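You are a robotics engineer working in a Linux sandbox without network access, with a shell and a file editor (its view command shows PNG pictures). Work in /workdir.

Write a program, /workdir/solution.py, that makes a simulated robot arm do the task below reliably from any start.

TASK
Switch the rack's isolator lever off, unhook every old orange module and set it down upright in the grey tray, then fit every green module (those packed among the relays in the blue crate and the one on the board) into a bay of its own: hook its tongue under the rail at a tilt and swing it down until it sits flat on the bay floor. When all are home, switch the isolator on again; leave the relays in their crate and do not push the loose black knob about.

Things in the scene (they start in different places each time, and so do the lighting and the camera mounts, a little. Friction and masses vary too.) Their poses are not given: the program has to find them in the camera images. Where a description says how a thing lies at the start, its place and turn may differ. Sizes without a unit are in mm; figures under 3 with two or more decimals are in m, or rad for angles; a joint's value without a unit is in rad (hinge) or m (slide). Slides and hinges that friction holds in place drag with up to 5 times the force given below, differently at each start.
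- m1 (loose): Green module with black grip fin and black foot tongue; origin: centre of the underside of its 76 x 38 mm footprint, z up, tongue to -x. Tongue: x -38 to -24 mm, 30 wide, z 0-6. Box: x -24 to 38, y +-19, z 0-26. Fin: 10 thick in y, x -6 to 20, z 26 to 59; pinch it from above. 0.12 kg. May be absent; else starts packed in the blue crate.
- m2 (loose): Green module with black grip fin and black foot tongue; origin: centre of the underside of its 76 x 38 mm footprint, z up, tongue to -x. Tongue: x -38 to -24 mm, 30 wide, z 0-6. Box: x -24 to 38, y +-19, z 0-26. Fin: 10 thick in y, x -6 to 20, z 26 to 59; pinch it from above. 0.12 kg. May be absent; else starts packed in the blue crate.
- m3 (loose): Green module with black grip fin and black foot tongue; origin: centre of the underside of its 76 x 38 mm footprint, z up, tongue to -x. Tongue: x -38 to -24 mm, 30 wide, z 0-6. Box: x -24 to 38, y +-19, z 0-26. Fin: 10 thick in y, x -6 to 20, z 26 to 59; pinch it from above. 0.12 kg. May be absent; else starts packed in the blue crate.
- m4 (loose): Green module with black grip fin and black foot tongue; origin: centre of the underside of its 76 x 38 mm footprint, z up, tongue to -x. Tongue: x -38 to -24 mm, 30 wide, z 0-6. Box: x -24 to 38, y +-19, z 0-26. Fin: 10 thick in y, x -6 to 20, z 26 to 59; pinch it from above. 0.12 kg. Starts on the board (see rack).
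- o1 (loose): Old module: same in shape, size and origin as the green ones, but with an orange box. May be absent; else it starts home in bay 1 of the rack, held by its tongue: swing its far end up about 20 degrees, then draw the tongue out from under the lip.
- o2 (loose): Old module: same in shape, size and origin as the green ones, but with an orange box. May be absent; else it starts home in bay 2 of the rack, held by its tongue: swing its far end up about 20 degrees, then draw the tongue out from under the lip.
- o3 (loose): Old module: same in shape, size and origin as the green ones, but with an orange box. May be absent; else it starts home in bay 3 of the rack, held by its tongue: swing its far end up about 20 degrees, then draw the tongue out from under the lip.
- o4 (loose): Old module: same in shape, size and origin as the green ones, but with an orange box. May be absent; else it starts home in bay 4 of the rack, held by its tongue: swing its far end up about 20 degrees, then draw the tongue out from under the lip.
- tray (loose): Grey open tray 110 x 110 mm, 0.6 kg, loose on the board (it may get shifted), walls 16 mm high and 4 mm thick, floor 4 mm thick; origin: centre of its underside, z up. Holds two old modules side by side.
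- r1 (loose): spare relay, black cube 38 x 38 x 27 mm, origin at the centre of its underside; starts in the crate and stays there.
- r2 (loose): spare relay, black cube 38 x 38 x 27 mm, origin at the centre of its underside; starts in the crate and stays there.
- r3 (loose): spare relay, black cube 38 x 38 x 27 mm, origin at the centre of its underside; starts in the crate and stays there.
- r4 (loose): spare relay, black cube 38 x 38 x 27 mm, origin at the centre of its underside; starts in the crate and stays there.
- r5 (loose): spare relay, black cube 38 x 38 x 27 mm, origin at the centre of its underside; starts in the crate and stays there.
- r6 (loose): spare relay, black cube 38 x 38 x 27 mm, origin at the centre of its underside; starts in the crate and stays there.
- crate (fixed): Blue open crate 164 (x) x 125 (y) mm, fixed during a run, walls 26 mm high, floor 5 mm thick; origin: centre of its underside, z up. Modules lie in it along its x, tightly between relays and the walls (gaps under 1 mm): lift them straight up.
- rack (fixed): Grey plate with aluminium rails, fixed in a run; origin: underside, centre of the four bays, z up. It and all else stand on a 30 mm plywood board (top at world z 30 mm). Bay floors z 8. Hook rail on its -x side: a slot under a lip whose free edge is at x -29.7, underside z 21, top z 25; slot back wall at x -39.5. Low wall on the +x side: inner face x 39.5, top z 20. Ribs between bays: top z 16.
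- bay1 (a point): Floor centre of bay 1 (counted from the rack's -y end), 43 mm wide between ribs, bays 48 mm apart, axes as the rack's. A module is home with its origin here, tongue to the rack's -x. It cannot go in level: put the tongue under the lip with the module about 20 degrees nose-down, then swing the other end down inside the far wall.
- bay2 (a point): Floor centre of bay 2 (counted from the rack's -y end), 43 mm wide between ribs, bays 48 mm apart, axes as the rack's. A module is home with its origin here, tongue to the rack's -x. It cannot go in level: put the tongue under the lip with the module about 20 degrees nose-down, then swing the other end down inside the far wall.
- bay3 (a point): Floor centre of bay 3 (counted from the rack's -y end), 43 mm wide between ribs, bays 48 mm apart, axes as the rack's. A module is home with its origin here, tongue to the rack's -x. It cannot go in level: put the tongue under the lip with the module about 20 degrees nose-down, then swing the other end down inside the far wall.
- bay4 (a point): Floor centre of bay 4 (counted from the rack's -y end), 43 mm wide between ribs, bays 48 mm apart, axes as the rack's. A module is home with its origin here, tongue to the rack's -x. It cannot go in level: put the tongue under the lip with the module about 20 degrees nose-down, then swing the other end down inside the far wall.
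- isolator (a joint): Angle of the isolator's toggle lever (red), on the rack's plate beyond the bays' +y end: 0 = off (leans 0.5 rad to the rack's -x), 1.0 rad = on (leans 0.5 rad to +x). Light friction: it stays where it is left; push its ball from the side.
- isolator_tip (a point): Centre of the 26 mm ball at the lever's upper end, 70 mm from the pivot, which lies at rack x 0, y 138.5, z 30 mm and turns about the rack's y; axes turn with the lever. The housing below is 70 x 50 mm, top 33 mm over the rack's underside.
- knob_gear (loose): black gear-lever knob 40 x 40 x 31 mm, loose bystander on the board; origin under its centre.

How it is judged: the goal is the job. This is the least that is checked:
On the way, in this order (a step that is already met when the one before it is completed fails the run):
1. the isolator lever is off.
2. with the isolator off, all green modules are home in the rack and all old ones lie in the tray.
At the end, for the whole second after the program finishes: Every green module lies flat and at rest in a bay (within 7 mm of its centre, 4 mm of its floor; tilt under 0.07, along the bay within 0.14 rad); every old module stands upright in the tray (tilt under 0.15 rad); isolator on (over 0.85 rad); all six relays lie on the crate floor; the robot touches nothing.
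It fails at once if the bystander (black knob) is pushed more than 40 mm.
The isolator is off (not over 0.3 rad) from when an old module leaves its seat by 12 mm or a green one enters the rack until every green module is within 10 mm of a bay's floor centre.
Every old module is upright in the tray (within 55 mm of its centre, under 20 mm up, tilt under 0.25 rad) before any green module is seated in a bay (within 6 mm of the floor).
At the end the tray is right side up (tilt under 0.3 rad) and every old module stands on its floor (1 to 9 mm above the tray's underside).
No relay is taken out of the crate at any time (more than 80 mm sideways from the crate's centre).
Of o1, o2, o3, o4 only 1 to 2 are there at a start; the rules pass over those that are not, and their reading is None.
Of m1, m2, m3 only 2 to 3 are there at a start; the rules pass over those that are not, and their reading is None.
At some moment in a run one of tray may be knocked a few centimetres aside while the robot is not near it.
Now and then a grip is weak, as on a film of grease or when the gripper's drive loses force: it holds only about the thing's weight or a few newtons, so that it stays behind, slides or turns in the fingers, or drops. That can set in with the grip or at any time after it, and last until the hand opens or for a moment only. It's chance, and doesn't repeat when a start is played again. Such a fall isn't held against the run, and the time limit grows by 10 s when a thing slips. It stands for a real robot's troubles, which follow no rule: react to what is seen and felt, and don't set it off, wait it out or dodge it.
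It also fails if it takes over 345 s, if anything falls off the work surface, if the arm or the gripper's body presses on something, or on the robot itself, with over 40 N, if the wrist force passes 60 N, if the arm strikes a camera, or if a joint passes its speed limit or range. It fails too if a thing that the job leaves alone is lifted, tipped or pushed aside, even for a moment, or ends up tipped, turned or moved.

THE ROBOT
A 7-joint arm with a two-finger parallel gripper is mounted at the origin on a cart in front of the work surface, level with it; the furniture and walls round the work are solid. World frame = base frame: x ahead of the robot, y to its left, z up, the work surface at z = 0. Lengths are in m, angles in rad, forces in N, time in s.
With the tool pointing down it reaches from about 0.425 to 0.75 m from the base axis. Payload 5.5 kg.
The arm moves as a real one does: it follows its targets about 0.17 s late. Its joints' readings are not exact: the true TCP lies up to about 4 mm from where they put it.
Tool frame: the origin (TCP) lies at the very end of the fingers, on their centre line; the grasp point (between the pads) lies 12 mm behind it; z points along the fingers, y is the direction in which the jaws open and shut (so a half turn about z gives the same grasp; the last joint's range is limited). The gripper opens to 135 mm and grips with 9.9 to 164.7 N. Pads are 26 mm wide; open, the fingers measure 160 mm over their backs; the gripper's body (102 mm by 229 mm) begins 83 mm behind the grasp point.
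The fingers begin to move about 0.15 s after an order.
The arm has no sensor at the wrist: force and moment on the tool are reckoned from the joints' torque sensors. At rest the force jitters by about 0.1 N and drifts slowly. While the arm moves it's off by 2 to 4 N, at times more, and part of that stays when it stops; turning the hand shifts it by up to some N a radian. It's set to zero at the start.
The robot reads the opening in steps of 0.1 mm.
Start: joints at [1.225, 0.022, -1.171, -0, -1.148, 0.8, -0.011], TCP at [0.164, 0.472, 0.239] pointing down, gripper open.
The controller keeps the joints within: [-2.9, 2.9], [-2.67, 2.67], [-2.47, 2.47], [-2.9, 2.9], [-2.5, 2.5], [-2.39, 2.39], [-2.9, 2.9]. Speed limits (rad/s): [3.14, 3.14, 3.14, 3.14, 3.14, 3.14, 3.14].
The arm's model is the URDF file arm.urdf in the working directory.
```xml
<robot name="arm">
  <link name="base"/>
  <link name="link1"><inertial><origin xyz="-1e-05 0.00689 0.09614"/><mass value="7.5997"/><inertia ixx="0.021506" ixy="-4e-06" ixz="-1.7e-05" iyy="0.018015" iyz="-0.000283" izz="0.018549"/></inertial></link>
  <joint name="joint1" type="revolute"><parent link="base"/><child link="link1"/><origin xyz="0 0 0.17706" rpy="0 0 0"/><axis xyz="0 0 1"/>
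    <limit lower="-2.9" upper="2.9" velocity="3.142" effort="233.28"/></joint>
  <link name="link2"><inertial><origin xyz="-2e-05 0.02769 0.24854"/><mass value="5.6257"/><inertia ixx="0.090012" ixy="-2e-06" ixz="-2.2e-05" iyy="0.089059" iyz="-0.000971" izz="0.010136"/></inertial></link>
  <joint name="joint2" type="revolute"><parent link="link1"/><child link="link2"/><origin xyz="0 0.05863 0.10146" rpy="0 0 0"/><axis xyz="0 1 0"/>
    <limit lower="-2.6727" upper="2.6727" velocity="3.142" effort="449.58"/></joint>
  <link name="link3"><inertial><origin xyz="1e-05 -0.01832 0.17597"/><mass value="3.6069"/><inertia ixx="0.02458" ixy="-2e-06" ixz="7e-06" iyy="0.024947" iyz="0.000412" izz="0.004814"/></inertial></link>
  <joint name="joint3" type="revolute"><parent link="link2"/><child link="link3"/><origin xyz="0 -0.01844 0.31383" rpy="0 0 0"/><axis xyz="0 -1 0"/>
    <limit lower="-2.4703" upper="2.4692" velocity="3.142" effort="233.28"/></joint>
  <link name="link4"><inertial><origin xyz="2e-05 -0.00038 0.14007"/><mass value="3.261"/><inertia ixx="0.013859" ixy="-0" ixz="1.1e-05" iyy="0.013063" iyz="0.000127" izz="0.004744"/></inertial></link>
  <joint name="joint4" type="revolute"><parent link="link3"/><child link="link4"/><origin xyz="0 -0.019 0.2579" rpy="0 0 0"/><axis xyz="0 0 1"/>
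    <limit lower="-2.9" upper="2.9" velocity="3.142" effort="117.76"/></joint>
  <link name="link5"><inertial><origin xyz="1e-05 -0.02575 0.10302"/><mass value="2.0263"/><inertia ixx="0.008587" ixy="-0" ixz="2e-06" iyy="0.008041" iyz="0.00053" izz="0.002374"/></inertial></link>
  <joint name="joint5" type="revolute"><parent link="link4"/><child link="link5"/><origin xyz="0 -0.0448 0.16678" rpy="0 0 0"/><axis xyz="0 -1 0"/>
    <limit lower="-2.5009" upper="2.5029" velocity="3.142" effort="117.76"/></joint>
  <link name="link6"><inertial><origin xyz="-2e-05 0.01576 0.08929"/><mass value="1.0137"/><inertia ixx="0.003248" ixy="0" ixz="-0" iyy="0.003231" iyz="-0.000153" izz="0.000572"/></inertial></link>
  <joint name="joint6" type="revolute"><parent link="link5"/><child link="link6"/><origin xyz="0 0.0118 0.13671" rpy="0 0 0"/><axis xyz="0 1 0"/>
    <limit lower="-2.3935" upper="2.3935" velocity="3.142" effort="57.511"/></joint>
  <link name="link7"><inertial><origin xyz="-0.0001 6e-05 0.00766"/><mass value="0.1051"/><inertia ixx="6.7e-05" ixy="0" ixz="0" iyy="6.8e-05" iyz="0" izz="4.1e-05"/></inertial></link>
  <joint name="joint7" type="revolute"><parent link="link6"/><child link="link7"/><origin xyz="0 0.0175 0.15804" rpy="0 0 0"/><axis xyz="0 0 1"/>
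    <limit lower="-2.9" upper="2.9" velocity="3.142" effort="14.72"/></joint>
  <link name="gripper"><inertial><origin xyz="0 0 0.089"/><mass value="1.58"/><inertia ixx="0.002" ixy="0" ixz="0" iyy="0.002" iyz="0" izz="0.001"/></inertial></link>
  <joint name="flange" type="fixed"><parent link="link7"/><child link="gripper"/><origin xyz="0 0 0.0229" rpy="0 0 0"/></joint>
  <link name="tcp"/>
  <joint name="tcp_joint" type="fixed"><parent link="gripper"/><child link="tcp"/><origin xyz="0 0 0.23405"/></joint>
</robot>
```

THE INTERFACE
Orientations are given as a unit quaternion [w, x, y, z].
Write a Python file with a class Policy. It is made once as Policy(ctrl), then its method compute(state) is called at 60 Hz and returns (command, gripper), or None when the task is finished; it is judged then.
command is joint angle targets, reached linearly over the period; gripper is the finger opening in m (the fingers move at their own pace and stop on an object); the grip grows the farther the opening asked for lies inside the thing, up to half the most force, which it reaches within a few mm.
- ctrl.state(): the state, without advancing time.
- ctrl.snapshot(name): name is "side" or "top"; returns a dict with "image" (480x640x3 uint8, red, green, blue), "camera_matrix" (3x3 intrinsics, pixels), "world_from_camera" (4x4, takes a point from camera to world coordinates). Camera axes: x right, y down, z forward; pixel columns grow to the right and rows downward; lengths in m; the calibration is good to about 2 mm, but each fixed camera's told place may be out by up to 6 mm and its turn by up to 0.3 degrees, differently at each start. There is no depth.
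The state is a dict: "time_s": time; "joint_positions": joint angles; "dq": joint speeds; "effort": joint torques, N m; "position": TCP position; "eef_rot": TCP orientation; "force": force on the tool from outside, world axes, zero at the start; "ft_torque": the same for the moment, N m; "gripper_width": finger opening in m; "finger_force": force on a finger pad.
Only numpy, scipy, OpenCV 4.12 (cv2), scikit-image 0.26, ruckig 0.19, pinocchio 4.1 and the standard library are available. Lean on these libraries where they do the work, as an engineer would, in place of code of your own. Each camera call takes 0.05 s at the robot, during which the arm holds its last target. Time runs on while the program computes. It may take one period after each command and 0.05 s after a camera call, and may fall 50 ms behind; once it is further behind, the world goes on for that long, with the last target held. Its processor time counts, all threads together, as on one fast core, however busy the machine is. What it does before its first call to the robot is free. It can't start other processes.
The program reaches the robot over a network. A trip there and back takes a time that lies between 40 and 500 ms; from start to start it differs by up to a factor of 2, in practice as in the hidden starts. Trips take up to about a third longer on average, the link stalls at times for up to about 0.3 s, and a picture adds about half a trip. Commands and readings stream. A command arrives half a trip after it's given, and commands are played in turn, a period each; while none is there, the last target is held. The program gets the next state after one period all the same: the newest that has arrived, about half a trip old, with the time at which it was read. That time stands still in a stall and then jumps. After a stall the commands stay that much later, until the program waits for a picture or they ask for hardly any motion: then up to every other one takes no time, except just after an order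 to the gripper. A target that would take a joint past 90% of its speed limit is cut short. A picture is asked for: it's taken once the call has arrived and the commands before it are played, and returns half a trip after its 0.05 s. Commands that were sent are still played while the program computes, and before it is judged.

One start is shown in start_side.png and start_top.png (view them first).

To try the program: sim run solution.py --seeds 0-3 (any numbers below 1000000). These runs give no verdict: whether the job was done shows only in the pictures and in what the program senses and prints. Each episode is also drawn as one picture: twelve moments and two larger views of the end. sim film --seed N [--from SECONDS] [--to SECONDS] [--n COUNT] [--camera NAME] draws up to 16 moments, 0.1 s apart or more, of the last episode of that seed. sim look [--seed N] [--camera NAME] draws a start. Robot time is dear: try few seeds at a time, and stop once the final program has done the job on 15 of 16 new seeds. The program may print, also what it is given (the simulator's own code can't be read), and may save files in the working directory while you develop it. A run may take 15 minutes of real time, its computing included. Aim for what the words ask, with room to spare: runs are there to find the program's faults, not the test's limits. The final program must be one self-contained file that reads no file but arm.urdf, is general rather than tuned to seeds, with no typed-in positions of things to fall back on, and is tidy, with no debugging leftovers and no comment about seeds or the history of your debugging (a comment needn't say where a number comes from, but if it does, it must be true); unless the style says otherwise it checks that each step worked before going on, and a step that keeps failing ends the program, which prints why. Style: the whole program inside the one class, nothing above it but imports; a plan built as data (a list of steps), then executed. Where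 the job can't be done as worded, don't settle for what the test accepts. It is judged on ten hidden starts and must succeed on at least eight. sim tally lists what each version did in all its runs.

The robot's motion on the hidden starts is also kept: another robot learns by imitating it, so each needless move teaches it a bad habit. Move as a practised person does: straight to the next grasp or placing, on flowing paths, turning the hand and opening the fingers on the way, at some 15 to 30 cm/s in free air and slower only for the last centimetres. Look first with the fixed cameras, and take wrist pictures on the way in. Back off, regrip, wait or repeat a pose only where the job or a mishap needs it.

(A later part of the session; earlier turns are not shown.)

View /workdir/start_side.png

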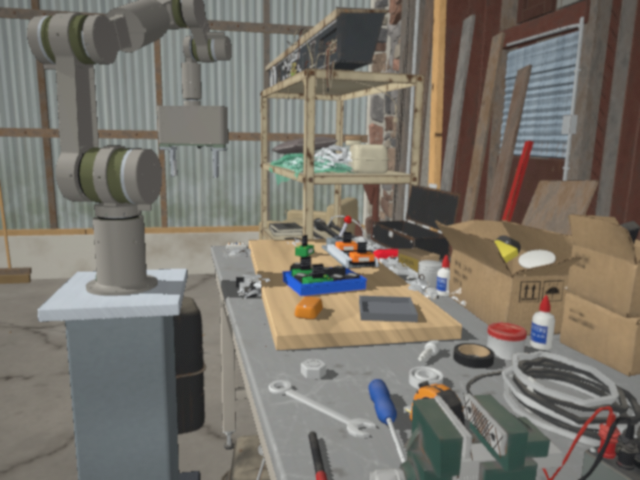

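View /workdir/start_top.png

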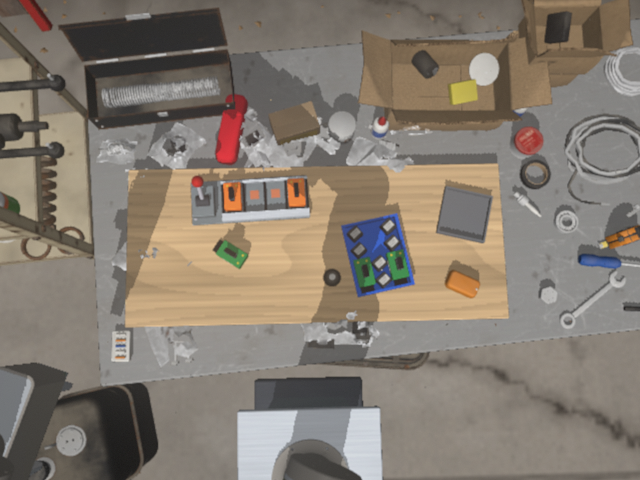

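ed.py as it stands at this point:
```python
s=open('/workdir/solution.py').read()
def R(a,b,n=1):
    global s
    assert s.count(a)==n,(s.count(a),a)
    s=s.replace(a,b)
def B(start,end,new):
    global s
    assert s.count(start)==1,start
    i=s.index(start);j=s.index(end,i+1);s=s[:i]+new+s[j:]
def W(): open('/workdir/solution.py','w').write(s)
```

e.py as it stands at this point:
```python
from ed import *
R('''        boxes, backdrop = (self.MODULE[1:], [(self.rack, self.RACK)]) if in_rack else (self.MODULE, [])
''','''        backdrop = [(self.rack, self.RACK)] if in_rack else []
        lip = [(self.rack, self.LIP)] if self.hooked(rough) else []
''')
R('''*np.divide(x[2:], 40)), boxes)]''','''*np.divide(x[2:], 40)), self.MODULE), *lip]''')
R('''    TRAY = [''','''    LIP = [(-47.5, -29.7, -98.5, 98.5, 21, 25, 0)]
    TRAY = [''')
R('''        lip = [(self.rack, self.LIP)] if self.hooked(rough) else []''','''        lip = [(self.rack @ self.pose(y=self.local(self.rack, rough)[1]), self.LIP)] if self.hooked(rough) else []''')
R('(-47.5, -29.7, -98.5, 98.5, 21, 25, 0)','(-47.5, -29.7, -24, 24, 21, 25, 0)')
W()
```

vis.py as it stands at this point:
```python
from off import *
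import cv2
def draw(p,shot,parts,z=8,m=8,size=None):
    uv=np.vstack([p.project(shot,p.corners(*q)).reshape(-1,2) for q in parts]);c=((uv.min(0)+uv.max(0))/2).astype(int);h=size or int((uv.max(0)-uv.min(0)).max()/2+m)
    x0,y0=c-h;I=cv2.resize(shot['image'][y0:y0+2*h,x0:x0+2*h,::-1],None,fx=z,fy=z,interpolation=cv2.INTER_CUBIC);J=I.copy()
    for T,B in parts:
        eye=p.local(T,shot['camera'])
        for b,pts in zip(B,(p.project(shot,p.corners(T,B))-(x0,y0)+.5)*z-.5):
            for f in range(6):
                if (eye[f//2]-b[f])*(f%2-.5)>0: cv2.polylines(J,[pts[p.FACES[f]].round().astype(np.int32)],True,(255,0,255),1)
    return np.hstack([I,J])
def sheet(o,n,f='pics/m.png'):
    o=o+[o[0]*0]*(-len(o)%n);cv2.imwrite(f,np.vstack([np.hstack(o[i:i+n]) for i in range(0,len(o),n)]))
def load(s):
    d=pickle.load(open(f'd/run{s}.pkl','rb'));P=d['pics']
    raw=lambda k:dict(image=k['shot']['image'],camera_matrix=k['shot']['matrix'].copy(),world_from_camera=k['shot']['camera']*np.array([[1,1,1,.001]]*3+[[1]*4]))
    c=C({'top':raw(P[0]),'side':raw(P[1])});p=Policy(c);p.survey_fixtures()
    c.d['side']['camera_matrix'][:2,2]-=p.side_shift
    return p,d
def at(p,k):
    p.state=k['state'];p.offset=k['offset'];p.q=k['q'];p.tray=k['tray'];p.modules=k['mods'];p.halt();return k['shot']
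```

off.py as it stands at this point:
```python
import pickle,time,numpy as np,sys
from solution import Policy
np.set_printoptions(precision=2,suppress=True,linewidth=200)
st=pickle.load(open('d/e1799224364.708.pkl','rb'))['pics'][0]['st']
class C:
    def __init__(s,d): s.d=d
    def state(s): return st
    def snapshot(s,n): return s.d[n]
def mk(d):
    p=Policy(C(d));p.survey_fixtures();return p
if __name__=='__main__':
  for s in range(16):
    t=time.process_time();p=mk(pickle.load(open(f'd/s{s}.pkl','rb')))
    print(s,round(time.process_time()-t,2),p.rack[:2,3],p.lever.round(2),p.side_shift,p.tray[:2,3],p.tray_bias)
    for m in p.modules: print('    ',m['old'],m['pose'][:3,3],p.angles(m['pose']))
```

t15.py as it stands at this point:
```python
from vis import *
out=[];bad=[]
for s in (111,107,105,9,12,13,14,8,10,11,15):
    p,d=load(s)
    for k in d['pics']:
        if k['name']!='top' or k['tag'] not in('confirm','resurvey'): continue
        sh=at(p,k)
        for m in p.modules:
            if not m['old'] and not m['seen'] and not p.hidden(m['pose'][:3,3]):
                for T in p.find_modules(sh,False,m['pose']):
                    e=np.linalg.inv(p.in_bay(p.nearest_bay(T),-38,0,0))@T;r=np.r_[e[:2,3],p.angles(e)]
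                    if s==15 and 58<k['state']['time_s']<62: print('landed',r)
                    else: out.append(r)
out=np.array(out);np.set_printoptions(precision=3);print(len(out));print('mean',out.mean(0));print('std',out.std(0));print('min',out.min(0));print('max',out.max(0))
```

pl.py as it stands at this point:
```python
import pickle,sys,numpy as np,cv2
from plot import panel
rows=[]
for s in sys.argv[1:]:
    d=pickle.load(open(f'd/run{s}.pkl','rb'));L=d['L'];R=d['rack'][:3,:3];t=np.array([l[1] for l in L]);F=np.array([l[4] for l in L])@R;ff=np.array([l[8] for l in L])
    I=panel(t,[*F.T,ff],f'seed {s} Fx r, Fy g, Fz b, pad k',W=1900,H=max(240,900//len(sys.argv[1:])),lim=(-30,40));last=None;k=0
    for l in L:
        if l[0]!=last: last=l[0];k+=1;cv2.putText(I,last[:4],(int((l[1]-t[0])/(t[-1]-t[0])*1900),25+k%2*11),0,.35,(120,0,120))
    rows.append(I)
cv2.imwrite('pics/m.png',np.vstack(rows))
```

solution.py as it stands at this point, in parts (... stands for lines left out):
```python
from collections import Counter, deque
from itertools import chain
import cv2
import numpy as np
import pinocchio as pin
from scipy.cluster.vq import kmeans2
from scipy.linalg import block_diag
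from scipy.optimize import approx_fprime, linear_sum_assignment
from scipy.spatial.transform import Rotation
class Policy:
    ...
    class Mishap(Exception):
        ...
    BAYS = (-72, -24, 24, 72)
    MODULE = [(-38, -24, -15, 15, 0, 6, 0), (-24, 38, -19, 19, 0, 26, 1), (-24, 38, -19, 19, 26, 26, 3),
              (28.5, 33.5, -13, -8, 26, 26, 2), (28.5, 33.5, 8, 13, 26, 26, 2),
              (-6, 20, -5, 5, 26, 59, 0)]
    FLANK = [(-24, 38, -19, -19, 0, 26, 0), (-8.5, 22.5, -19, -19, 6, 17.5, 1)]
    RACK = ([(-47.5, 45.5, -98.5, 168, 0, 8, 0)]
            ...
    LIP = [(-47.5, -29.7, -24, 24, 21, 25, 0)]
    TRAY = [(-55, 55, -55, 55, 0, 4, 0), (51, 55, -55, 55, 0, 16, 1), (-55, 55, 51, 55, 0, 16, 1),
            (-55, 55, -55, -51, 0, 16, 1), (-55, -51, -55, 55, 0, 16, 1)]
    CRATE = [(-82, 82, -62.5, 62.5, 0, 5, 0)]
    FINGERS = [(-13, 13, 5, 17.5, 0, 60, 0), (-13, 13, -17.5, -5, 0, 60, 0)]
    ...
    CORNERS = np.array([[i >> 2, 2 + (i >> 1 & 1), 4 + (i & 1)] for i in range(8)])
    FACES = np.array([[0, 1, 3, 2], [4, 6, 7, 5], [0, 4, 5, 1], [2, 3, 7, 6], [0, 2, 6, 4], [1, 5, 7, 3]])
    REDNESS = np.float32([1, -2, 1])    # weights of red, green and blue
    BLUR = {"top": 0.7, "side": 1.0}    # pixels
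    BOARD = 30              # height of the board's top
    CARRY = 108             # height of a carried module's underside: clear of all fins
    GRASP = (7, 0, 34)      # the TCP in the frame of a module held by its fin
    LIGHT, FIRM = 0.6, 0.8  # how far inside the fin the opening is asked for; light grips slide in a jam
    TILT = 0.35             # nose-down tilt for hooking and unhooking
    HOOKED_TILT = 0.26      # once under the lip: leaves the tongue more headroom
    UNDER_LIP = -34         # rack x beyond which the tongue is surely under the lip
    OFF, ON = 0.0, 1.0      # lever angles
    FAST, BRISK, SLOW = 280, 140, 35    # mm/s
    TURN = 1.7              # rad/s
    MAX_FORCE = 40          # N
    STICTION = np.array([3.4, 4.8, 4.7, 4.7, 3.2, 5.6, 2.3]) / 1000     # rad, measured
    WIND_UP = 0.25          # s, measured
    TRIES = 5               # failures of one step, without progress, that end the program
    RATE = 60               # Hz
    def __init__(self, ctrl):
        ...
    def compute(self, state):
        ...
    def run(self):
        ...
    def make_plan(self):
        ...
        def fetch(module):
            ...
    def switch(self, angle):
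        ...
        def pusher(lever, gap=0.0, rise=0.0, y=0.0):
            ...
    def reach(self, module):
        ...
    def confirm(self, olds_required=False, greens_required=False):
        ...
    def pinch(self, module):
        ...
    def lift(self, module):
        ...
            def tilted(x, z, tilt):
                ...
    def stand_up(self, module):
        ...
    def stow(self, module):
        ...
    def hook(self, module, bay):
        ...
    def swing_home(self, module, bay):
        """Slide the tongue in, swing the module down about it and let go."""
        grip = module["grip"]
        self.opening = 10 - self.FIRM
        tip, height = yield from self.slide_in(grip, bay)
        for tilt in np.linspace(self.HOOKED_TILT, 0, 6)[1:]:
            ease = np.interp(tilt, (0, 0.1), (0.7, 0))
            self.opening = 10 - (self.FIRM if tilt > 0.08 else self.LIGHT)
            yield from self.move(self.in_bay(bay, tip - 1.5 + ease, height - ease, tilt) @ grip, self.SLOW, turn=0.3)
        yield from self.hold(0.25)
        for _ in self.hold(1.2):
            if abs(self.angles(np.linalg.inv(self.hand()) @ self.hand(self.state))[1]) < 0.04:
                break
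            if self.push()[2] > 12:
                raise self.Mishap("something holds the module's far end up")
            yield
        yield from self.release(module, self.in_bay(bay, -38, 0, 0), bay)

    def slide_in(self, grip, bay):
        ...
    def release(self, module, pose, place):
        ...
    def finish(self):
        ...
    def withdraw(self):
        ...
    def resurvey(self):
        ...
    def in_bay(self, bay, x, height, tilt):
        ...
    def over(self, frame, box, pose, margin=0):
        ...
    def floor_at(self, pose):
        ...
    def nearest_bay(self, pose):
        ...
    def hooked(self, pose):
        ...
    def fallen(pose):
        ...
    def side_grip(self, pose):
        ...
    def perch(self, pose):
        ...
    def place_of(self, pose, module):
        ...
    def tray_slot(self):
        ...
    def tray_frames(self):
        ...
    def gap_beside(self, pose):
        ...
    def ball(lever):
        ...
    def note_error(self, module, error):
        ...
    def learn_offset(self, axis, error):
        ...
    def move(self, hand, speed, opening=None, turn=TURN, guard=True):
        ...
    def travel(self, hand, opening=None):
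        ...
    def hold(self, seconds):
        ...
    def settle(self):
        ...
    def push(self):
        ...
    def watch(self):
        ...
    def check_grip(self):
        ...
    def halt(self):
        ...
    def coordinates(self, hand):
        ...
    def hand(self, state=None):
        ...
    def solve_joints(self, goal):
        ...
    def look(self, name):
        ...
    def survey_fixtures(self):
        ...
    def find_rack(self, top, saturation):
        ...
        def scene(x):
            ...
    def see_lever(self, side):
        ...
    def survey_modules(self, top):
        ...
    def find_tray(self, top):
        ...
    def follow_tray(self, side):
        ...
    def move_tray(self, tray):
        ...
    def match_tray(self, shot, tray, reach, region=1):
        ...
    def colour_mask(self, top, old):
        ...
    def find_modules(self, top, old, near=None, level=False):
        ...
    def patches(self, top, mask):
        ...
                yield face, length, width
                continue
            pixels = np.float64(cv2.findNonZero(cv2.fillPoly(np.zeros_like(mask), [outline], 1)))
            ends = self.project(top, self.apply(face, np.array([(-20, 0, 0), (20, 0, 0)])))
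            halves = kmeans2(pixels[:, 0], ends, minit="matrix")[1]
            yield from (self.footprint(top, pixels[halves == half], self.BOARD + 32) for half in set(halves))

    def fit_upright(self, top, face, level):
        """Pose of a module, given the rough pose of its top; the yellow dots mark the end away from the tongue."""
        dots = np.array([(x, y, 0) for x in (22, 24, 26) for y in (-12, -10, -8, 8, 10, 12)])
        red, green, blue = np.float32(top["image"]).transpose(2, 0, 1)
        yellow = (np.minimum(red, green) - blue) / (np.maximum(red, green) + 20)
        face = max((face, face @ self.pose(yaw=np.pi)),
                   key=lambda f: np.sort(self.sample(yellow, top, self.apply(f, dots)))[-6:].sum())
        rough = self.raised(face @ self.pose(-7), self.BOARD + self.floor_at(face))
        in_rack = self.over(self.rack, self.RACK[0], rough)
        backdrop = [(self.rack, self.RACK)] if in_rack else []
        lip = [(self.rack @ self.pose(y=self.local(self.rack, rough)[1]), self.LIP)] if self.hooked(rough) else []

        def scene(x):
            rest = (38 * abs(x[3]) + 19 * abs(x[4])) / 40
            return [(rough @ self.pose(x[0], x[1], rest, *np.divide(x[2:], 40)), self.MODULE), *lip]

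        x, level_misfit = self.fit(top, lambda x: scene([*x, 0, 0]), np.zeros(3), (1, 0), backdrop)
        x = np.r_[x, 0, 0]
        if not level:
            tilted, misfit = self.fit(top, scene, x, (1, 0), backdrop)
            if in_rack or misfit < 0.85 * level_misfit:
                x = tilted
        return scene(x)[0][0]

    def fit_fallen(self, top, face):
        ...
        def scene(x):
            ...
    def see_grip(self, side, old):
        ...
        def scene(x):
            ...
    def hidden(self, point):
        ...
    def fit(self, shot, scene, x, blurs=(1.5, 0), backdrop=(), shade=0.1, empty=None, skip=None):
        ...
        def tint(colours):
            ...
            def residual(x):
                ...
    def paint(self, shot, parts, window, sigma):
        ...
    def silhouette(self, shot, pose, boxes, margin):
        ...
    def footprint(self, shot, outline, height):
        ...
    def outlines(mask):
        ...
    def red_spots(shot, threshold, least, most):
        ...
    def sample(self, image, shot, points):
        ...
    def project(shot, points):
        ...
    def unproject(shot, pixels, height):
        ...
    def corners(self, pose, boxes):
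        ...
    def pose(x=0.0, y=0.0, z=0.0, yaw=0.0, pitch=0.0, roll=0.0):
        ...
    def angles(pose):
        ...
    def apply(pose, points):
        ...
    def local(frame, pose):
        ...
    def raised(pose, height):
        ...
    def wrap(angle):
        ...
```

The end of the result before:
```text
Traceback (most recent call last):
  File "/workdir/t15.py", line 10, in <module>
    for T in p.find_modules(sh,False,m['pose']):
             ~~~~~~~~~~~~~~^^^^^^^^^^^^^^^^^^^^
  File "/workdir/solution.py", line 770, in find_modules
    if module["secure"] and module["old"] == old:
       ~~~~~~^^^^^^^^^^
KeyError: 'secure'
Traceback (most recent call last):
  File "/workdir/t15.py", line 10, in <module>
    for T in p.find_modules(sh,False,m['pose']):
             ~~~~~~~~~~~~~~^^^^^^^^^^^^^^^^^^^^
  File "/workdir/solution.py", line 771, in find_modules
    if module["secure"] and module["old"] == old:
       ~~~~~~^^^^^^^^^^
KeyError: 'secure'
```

```bash
cd /workdir && export OMP_NUM_THREADS=1; sed -i "s/^        sh=at(p,k)$/        sh=at(p,k);[m.setdefault('secure',m.get('fast')) for m in p.modules]/" t15.py; python t15.py; cp solution.py new.py; cp v17.py solution.py; echo OLD; python t15.py; cp new.py solution.py
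```

```text
40
mean [-1.499  0.694  0.006 -0.021  0.027]
std [0.645 0.865 0.004 0.016 0.016]
min [-2.338 -1.199 -0.004 -0.077 -0.007]
max [0.606 3.1   0.018 0.001 0.075]
OLD
40
mean [-1.412  0.684  0.006 -0.027  0.026]
std [0.549 0.894 0.005 0.028 0.016]
min [-2.103 -1.338 -0.005 -0.14  -0.009]
max [-0.007  2.608  0.015  0.013  0.062]
```

```bash
cd /workdir && export OMP_NUM_THREADS=1; cat > e.py <<'E'
from ed import *
R('self.push()[2] > 12','self.push()[2] > 18')
W()
E
python e.py; cat > t16.py <<'E'
from vis import *
p,d=load(15)
for k in d['pics']:
    if k['name']=='top' and k['tag']=='resurvey':
        sh=at(p,k)
        for old in (True,False):
          for T in p.find_modules(sh,old):
            if p.over(p.rack,p.RACK[0],T):
                e=np.linalg.inv(p.in_bay(p.nearest_bay(T),-38,0,0))@T;print(k['state']['time_s'],old,e[:3,3],p.angles(e),p.place_of(T,{'old':False}))
E
python t16.py; python off.py > a.txt; cp v17.py solution.py.bak; grep -c True a.txt; grep -v '^   ' a.txt | wc -l; awk 'length>120{print FILENAME": "FNR}' solution.py; sed -n 26,66p solution.py; grep -n "def fit_upright" -A26 solution.py
```

```text
13.5167 True [ 0.01 -2.7   0.77] [0.01 0.02 0.01] 3
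60.7667 False [8.55 1.41 6.53] [ 0.01 -0.14  0.06] None
24
16

    # Models: boxes (x0, x1, y0, y1, z0, z1, material), each painted over those before it.
    BAYS = (-72, -24, 24, 72)
    MODULE = [(-38, -24, -15, 15, 0, 6, 0), (-24, 38, -19, 19, 0, 26, 1), (-24, 38, -19, 19, 26, 26, 3),
              (28.5, 33.5, -13, -8, 26, 26, 2), (28.5, 33.5, 8, 13, 26, 26, 2),
              (-6, 20, -5, 5, 26, 59, 0)]
    FLANK = [(-24, 38, -19, -19, 0, 26, 0), (-8.5, 22.5, -19, -19, 6, 17.5, 1)]
    RACK = ([(-47.5, 45.5, -98.5, 168, 0, 8, 0)]
            + [(2.5, 22.5, y - 10, y + 10, 8, 8, 1) for y in BAYS]
            + [(39.5, 45.5, -98.5, 98.5, 8, 20, 2)]
            + [(-39.5, 39.5, y - 2.5, y + 2.5, 8, 16, 3) for y in (-96, -48, 0, 48, 96)]
            + [(-47.5, -29.7, -98.5, 98.5, 8, 25, 2), (-35, 35, 113.5, 163.5, 8, 33, 4),
               (-11, 11, 124, 153, 33, 38, 5)])
    LIP = [(-47.5, -29.7, -24, 24, 21, 25, 0)]
    TRAY = [(-55, 55, -55, 55, 0, 4, 0), (51, 55, -55, 55, 0, 16, 1), (-55, 55, 51, 55, 0, 16, 1),
            (-55, 55, -55, -51, 0, 16, 1), (-55, -51, -55, 55, 0, 16, 1)]
    CRATE = [(-82, 82, -62.5, 62.5, 0, 5, 0)]
    FINGERS = [(-13, 13, 5, 17.5, 0, 60, 0), (-13, 13, -17.5, -5, 0, 60, 0)]
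    # Indices of a box's corners into its bounds, and of its faces into its corners.
    CORNERS = np.array([[i >> 2, 2 + (i >> 1 & 1), 4 + (i & 1)] for i in range(8)])
    FACES = np.array([[0, 1, 3, 2], [4, 6, 7, 5], [0, 4, 5, 1], [2, 3, 7, 6], [0, 2, 6, 4], [1, 5, 7, 3]])

    REDNESS = np.float32([1, -2, 1])    # weights of red, green and blue
    BLUR = {"top": 0.7, "side": 1.0}    # pixels

    BOARD = 30              # height of the board's top
    CARRY = 108             # height of a carried module's underside: clear of all fins
    GRASP = (7, 0, 34)      # the TCP in the frame of a module held by its fin
    LIGHT, FIRM = 0.6, 0.8  # how far inside the fin the opening is asked for; light grips slide in a jam
    TILT = 0.35             # nose-down tilt for hooking and unhooking
    HOOKED_TILT = 0.26      # once under the lip: leaves the tongue more headroom
    UNDER_LIP = -34         # rack x beyond which the tongue is surely under the lip
    OFF, ON = 0.0, 1.0      # lever angles
    FAST, BRISK, SLOW = 280, 140, 35    # mm/s
    TURN = 1.7              # rad/s
    MAX_FORCE = 40          # N
    STICTION = np.array([3.4, 4.8, 4.7, 4.7, 3.2, 5.6, 2.3]) / 1000     # rad, measured
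    WIND_UP = 0.25          # s, measured
    TRIES = 5               # failures of one step, without progress, that end the program
    RATE = 60               # Hz

794:    def fit_upright(self, top, face, level):
795-        """Pose of a module, given the rough pose of its top; the yellow dots mark the end away from the tongue."""
796-        dots = np.array([(x, y, 0) for x in (22, 24, 26) for y in (-12, -10, -8, 8, 10, 12)])
797-        red, green, blue = np.float32(top["image"]).transpose(2, 0, 1)
798-        yellow = (np.minimum(red, green) - blue) / (np.maximum(red, green) + 20)
799-        face = max((face, face @ self.pose(yaw=np.pi)),
800-                   key=lambda f: np.sort(self.sample(yellow, top, self.apply(f, dots)))[-6:].sum())
801-        rough = self.raised(face @ self.pose(-7), self.BOARD + self.floor_at(face))
802-        in_rack = self.over(self.rack, self.RACK[0], rough)
803-        backdrop = [(self.rack, self.RACK)] if in_rack else []
804-        lip = [(self.rack @ self.pose(y=self.local(self.rack, rough)[1]), self.LIP)] if self.hooked(rough) else []
805-
806-        def scene(x):
807-            rest = (38 * abs(x[3]) + 19 * abs(x[4])) / 40
808-            return [(rough @ self.pose(x[0], x[1], rest, *np.divide(x[2:], 40)), self.MODULE), *lip]
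809-
810-        x, level_misfit = self.fit(top, lambda x: scene([*x, 0, 0]), np.zeros(3), (1, 0), backdrop)
811-        x = np.r_[x, 0, 0]
812-        if not level:
813-            tilted, misfit = self.fit(top, scene, x, (1, 0), backdrop)
814-            if in_rack or misfit < 0.85 * level_misfit:
815-                x = tilted
816-        return scene(x)[0][0]
817-
818-    def fit_fallen(self, top, face):
819-        """Pose of a module, given the rough pose of its side; the black fin and tongue tell which way it lies."""
820-        black = np.array([(x, 0, z) for x in (0, 7, 14) for z in (38, 45, 52)] + [(x, 0, 3) for x in (-34, -31, -28)])
```

```bash
cd /workdir && rm -f solution.py.bak new.py; md5sum solution.py; sim run solution.py --seeds 120-127 | tee val1.txt
```

```text
357cf7e65541ba8b57bd40e5c11ad62c  solution.py
seed 120: ran (65.56 s, 0.73 s of it while the program computed)
  peaks (forces smoothed over 0.04 s; joint_speed as a share of its limit): {'wrist_N': 9.66, 'joint_speed': 0.69}
  printed:
    Done: the green modules are home, the old ones in the tray, the isolator is on
seed 121: ran (91.73 s, 1.21 s of it while the program computed)
  peaks (forces smoothed over 0.04 s; joint_speed as a share of its limit): {'wrist_N': 21.28, 'joint_speed': 0.67}
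  printed:
    41.1 s, hook: there is no module between the fingers
    Done: the green modules are home, the old ones in the tray, the isolator is on
seed 122: ran (75.71 s, 0.84 s of it while the program computed)
  peaks (forces smoothed over 0.04 s; joint_speed as a share of its limit): {'wrist_N': 22.71, 'joint_speed': 0.5}
  printed:
    The back wall was not felt: the module may be sliding in the fingers
    Done: the green modules are home, the old ones in the tray, the isolator is on
seed 123: ran (63.35 s, 0.89 s of it while the program computed)
  peaks (forces smoothed over 0.04 s; joint_speed as a share of its limit): {'wrist_N': 15.49, 'joint_speed': 0.76}
  printed:
    Done: the green modules are home, the old ones in the tray, the isolator is on
seed 124: ran (60.72 s, 0.53 s of it while the program computed)
  peaks (forces smoothed over 0.04 s; joint_speed as a share of its limit): {'wrist_N': 11.8, 'joint_speed': 0.77}
  printed:
    The back wall was not felt: the module may be sliding in the fingers
    Done: the green modules are home, the old ones in the tray, the isolator is on
seed 125: ran (64.11 s, 0.71 s of it while the program computed)
  peaks (forces smoothed over 0.04 s; joint_speed as a share of its limit): {'wrist_N': 35.6, 'joint_speed': 0.7}
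  printed:
    Done: the green modules are home, the old ones in the tray, the isolator is on
seed 126: ran (58.33 s, 0.75 s of it while the program computed)
  peaks (forces smoothed over 0.04 s; joint_speed as a share of its limit): {'wrist_N': 9.27, 'joint_speed': 0.76}
  printed:
    The tray has been knocked aside
    Done: the green modules are home, the old ones in the tray, the isolator is on
seed 127: ran (54.59 s, 0.55 s of it while the program computed)
  peaks (forces smoothed over 0.04 s; joint_speed as a share of its limit): {'wrist_N': 13.85, 'joint_speed': 0.73}
  printed:
    Done: the green modules are home, the old ones in the tray, the isolator is on
seed 120 drawn, picture: /workdir/pics/film_81_120.png
seed 121 drawn, picture: /workdir/pics/film_81_121.png
seed 122 drawn, picture: /workdir/pics/film_81_122.png
seed 123 drawn, picture: /workdir/pics/film_81_123.png
seed 124 drawn, picture: /workdir/pics/film_81_124.png
seed 125 drawn, picture: /workdir/pics/film_81_125.png
seed 126 drawn, picture: /workdir/pics/film_81_126.png
seed 127 drawn, picture: /workdir/pics/film_81_127.png
8 run
```

```bash
cd /workdir && sim run solution.py --seeds 128-135 | tee val2.txt; python - <<'E'
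import cv2,glob,numpy as np
o=[]
for s in range(120,136):
    I=cv2.imread(sorted(glob.glob(f'pics/film_*_{s}.png'))[-1])
    T=cv2.resize(I[675+140:675+325,130:500],None,fx=1.35,fy=1.35,interpolation=cv2.INTER_CUBIC);cv2.putText(T,str(s),(5,240),0,.7,(0,0,255),2);o.append(T)
cv2.imwrite('pics/m.png',np.vstack([np.hstack(o[i:i+4]) for i in range(0,16,4)]))
o=[]
for s in range(120,136):
    I=cv2.imread(sorted(glob.glob(f'pics/film_*_{s}.png'))[-1])
    T=cv2.resize(I[675+175:675+315,600+230:600+430],None,fx=2.4,fy=2.4,interpolation=cv2.INTER_CUBIC);cv2.putText(T,str(s),(5,320),0,.7,(0,0,255),2);o.append(T)
cv2.imwrite('pics/m2.png',np.vstack([np.hstack(o[i:i+4]) for i in range(0,16,4)]))
E
```

View /workdir/pics/m.png

View /workdir/pics/m2.png

```text
seed 128: ran (67.82 s, 0.8 s of it while the program computed)
  peaks (forces smoothed over 0.04 s; joint_speed as a share of its limit): {'wrist_N': 10.76, 'joint_speed': 0.75}
  printed:
    Done: the green modules are home, the old ones in the tray, the isolator is on
seed 129: ran (67.28 s, 0.73 s of it while the program computed)
  peaks (forces smoothed over 0.04 s; joint_speed as a share of its limit): {'wrist_N': 11.64, 'joint_speed': 0.41}
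  printed:
    The back wall was not felt: the module may be sliding in the fingers
    Done: the green modules are home, the old ones in the tray, the isolator is on
seed 130: ran (55.23 s, 0.61 s of it while the program computed)
  peaks (forces smoothed over 0.04 s; joint_speed as a share of its limit): {'wrist_N': 7.85, 'joint_speed': 0.6}
  printed:
    The tray has been knocked aside
    Done: the green modules are home, the old ones in the tray, the isolator is on
seed 131: ran (65.28 s, 0.86 s of it while the program computed)
  peaks (forces smoothed over 0.04 s; joint_speed as a share of its limit): {'wrist_N': 9.42, 'joint_speed': 0.76}
  printed:
    Done: the green modules are home, the old ones in the tray, the isolator is on
seed 132: ran (67.13 s, 0.76 s of it while the program computed)
  peaks (forces smoothed over 0.04 s; joint_speed as a share of its limit): {'wrist_N': 14.51, 'joint_speed': 0.76}
  printed:
    21.3 s, hook: there is no module between the fingers
    Done: the green modules are home, the old ones in the tray, the isolator is on
seed 133: ran (70.19 s, 0.69 s of it while the program computed)
  peaks (forces smoothed over 0.04 s; joint_speed as a share of its limit): {'wrist_N': 10.58, 'joint_speed': 0.69}
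  printed:
    The back wall was not felt: the module may be sliding in the fingers
    Done: the green modules are home, the old ones in the tray, the isolator is on
seed 134: ran (59.63 s, 0.53 s of it while the program computed)
  peaks (forces smoothed over 0.04 s; joint_speed as a share of its limit): {'wrist_N': 27.06, 'joint_speed': 0.62}
  printed:
    Done: the green modules are home, the old ones in the tray, the isolator is on
seed 135: ran (64.47 s, 0.93 s of it while the program computed)
  peaks (forces smoothed over 0.04 s; joint_speed as a share of its limit): {'wrist_N': 7.55, 'joint_speed': 0.75}
  printed:
    The tray has been knocked aside
    Done: the green modules are home, the old ones in the tray, the isolator is on
seed 128 drawn, picture: /workdir/pics/film_89_128.png
seed 129 drawn, picture: /workdir/pics/film_89_129.png
seed 130 drawn, picture: /workdir/pics/film_89_130.png
seed 131 drawn, picture: /workdir/pics/film_89_131.png
seed 132 drawn, picture: /workdir/pics/film_89_132.png
seed 133 drawn, picture: /workdir/pics/film_89_133.png
seed 134 drawn, picture: /workdir/pics/film_89_134.png
seed 135 drawn, picture: /workdir/pics/film_89_135.png
8 run
```

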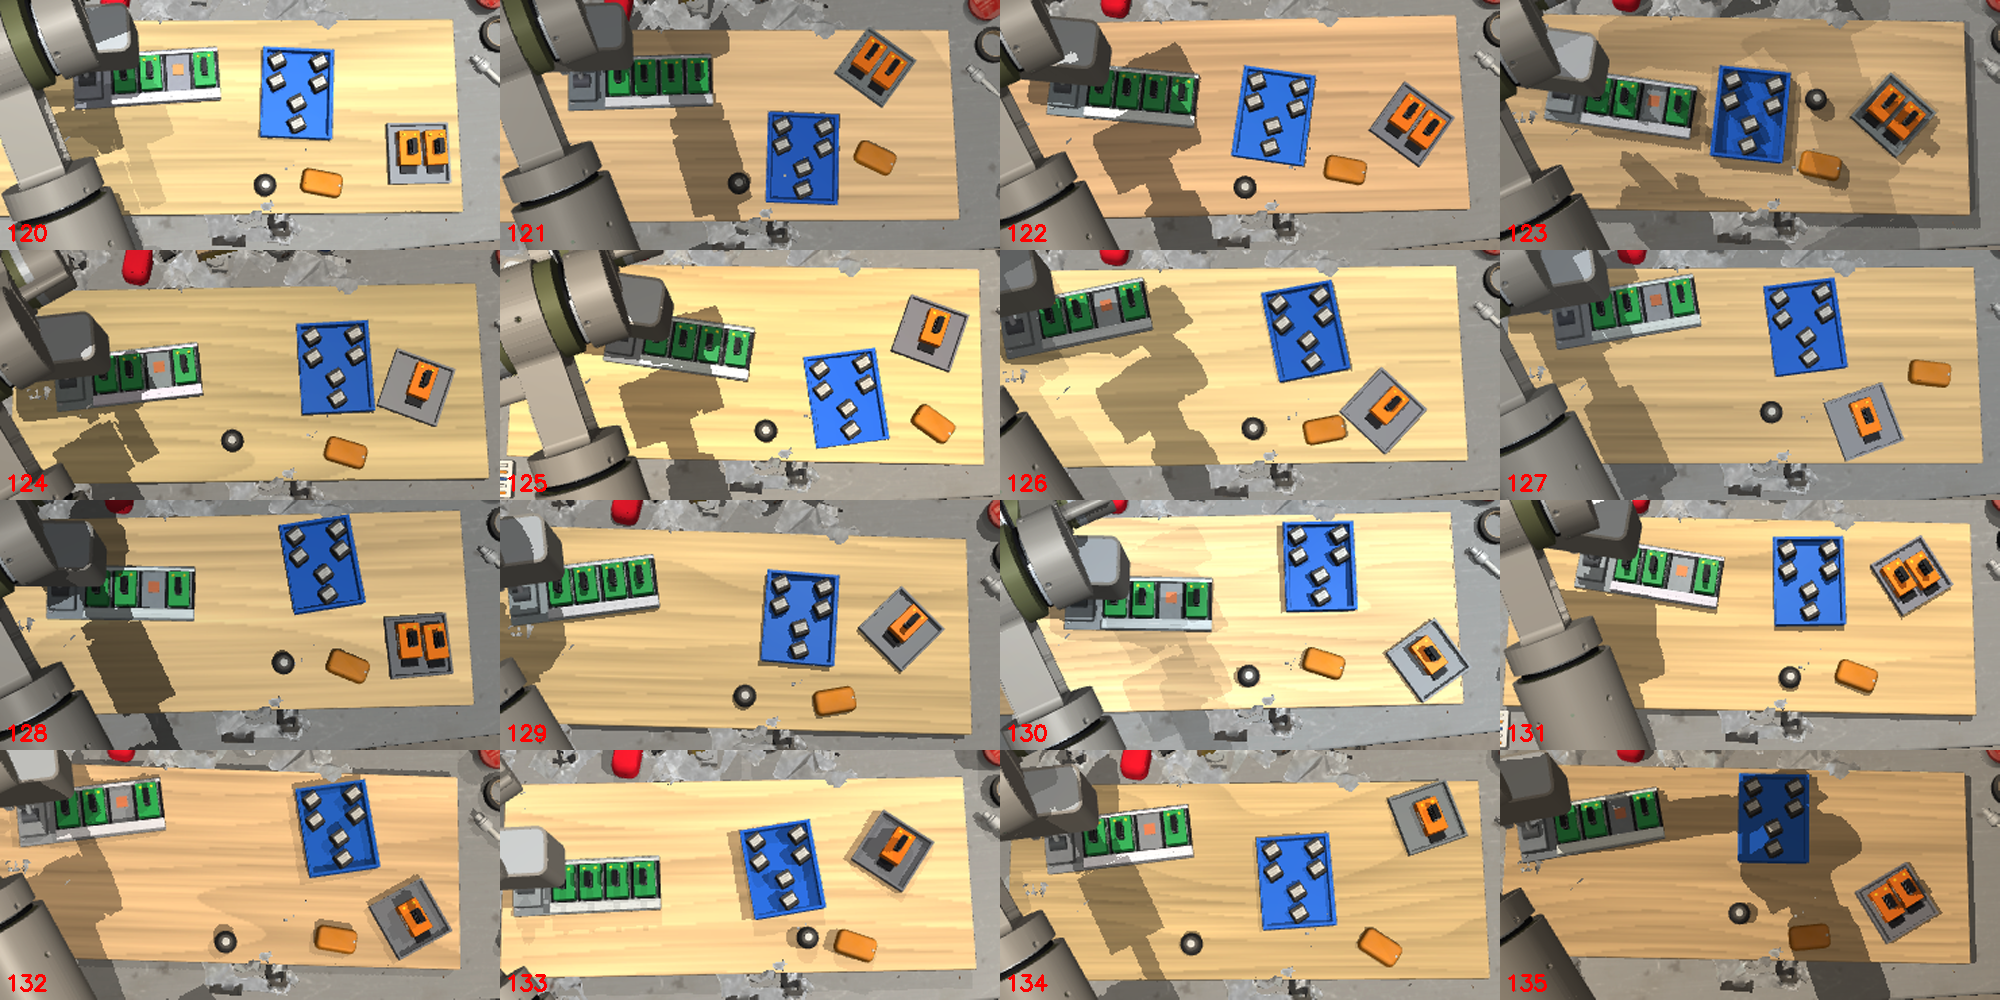

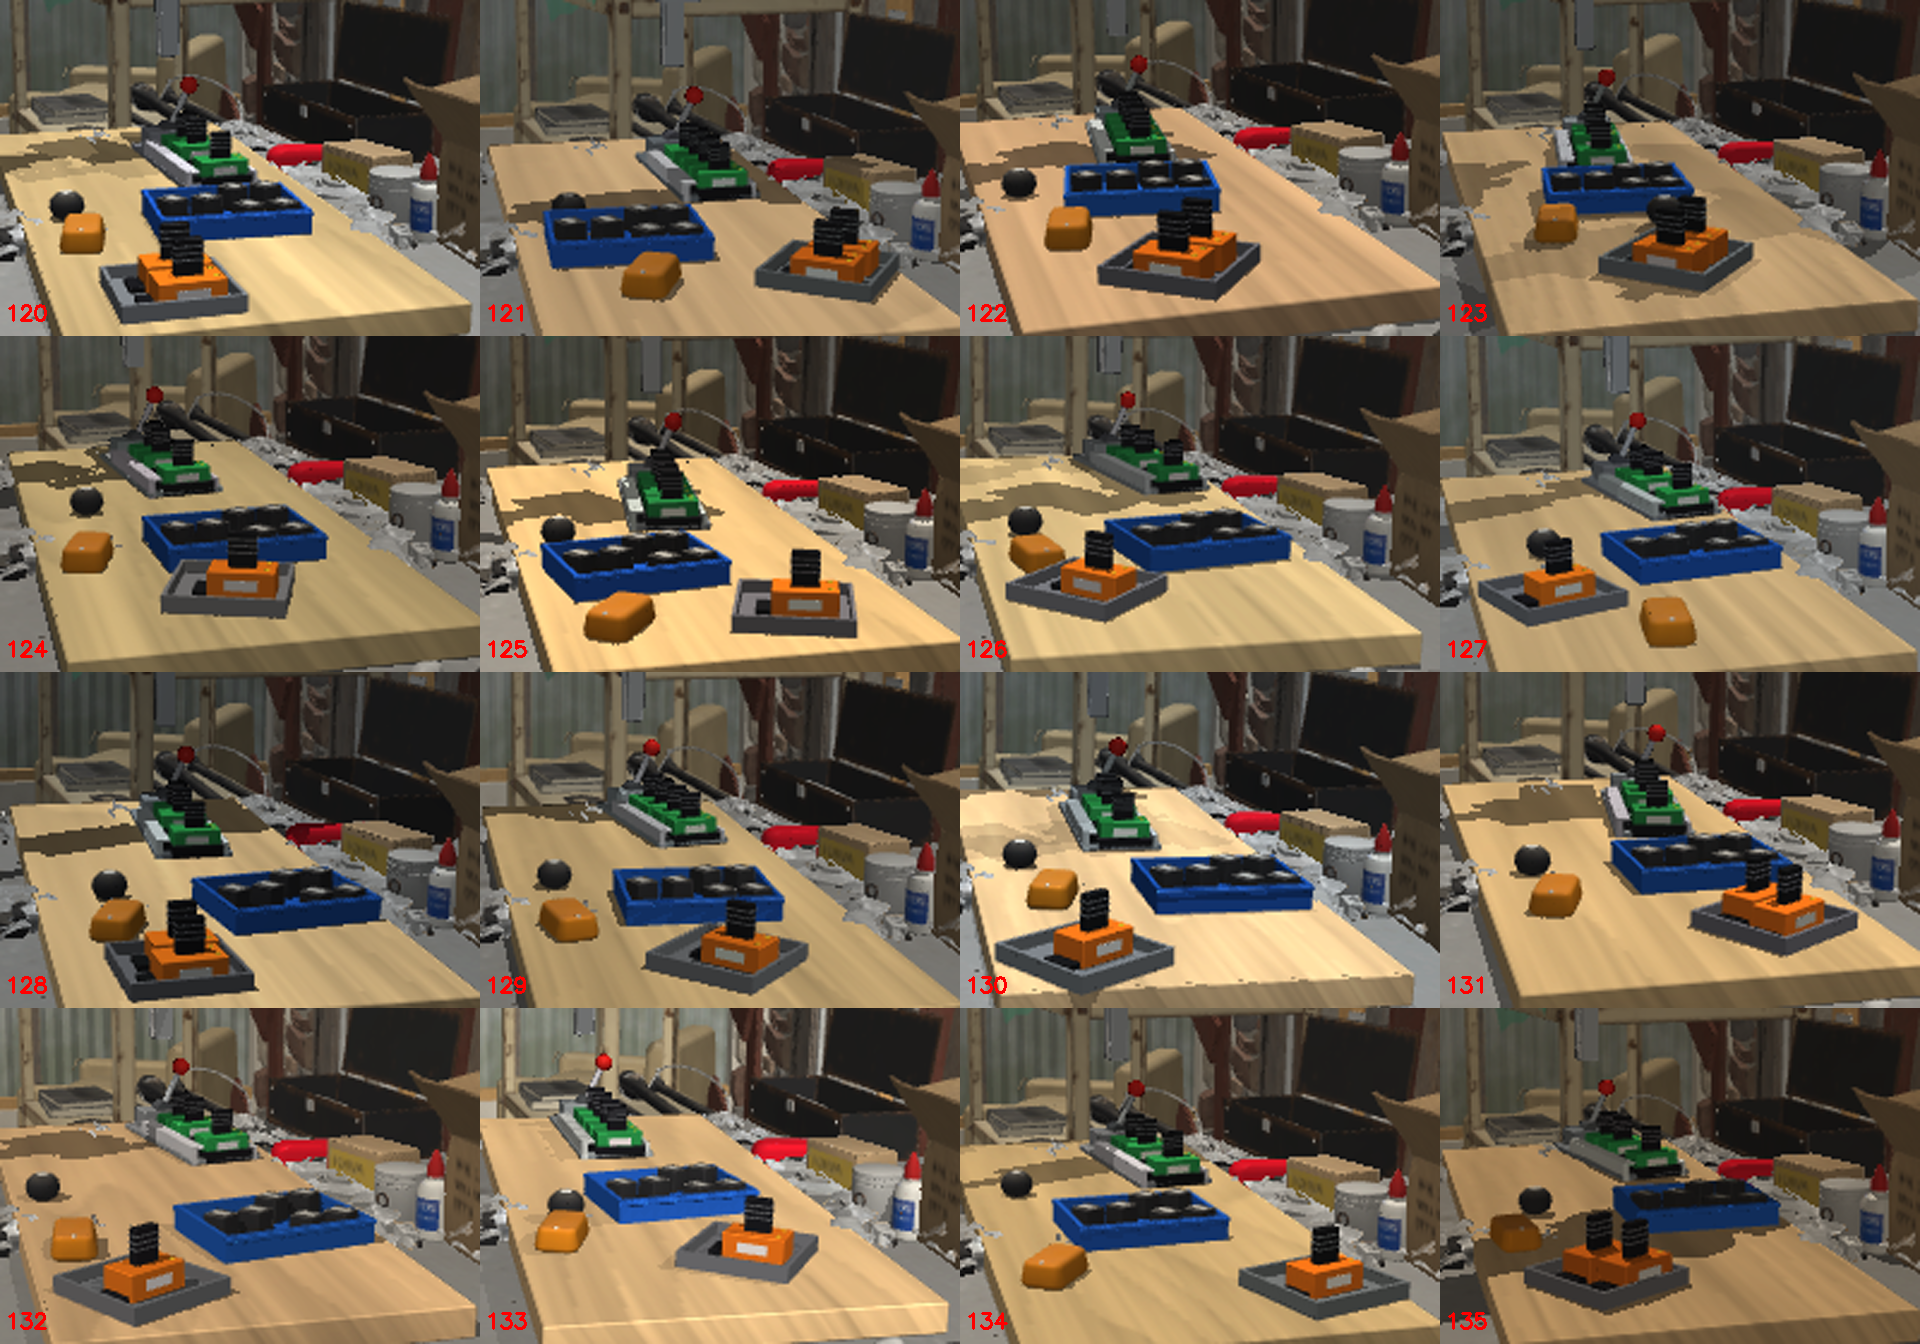

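```bash
cd /workdir && sim tally | tail -12; md5sum solution.py; head -14 solution.py; grep -n -i 'seed\|debug\|open(' solution.py; wc -l solution.py
```

```text
version 10, dev.py: 4 runs, on seeds 2-5; peak wrist force 18 N, highest fall 0 mm, largest shift of a thing to be left alone 0 mm
version 11, dev.py: 4 runs, on seeds 8-11; peak wrist force 64 N, highest fall 56 mm, largest shift of a thing to be left alone 0 mm
version 12, dev.py: 3 runs, on seeds 8-10; peak wrist force 35 N, highest fall 1 mm, largest shift of a thing to be left alone 0 mm
version 13, dev.py: 3 runs, on seeds 9,12-13; peak wrist force 19 N, highest fall 1 mm, largest shift of a thing to be left alone 0 mm
version 14, dev.py: 3 runs, on seeds 8,11,14; peak wrist force 50 N, highest fall 66 mm, largest shift of a thing to be left alone 0 mm
version 15, dev.py: 2 runs, on seeds 8,14; peak wrist force 32 N, highest fall 126 mm, largest shift of a thing to be left alone 0 mm
version 16, solution.py: 10 runs, on seeds 100-109; peak wrist force 36 N, highest fall 3 mm, largest shift of a thing to be left alone 0 mm
version 17, dev.py: 2 runs, on seeds 105,107; peak wrist force 32 N, highest fall 0 mm, largest shift of a thing to be left alone 0 mm
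version 18, dev.py: 1 runs, on seeds 15; peak wrist force 38 N, highest fall 2 mm, largest shift of a thing to be left alone 0 mm
version 19, solution.py: 5 runs, on seeds 110-114; peak wrist force 20 N, highest fall 0 mm, largest shift of a thing to be left alone 0 mm
version 20, dev.py: 1 runs, on seeds 111; peak wrist force 17 N, highest fall 1 mm, largest shift of a thing to be left alone 0 mm
version 21, solution.py as it stands: 16 runs, on seeds 120-135; peak wrist force 36 N, highest fall 1 mm, largest shift of a thing to be left alone 0 mm
357cf7e65541ba8b57bd40e5c11ad62c  solution.py
from collections import Counter, deque
from itertools import chain

import cv2
import numpy as np
import pinocchio as pin
from scipy.cluster.vq import kmeans2
from scipy.linalg import block_diag
from scipy.optimize import approx_fprime, linear_sum_assignment
from scipy.spatial.transform import Rotation


class Policy:
    """Swaps the old modules of a rack for green ones, with the isolator off meanwhile.
1007 solution.py
```

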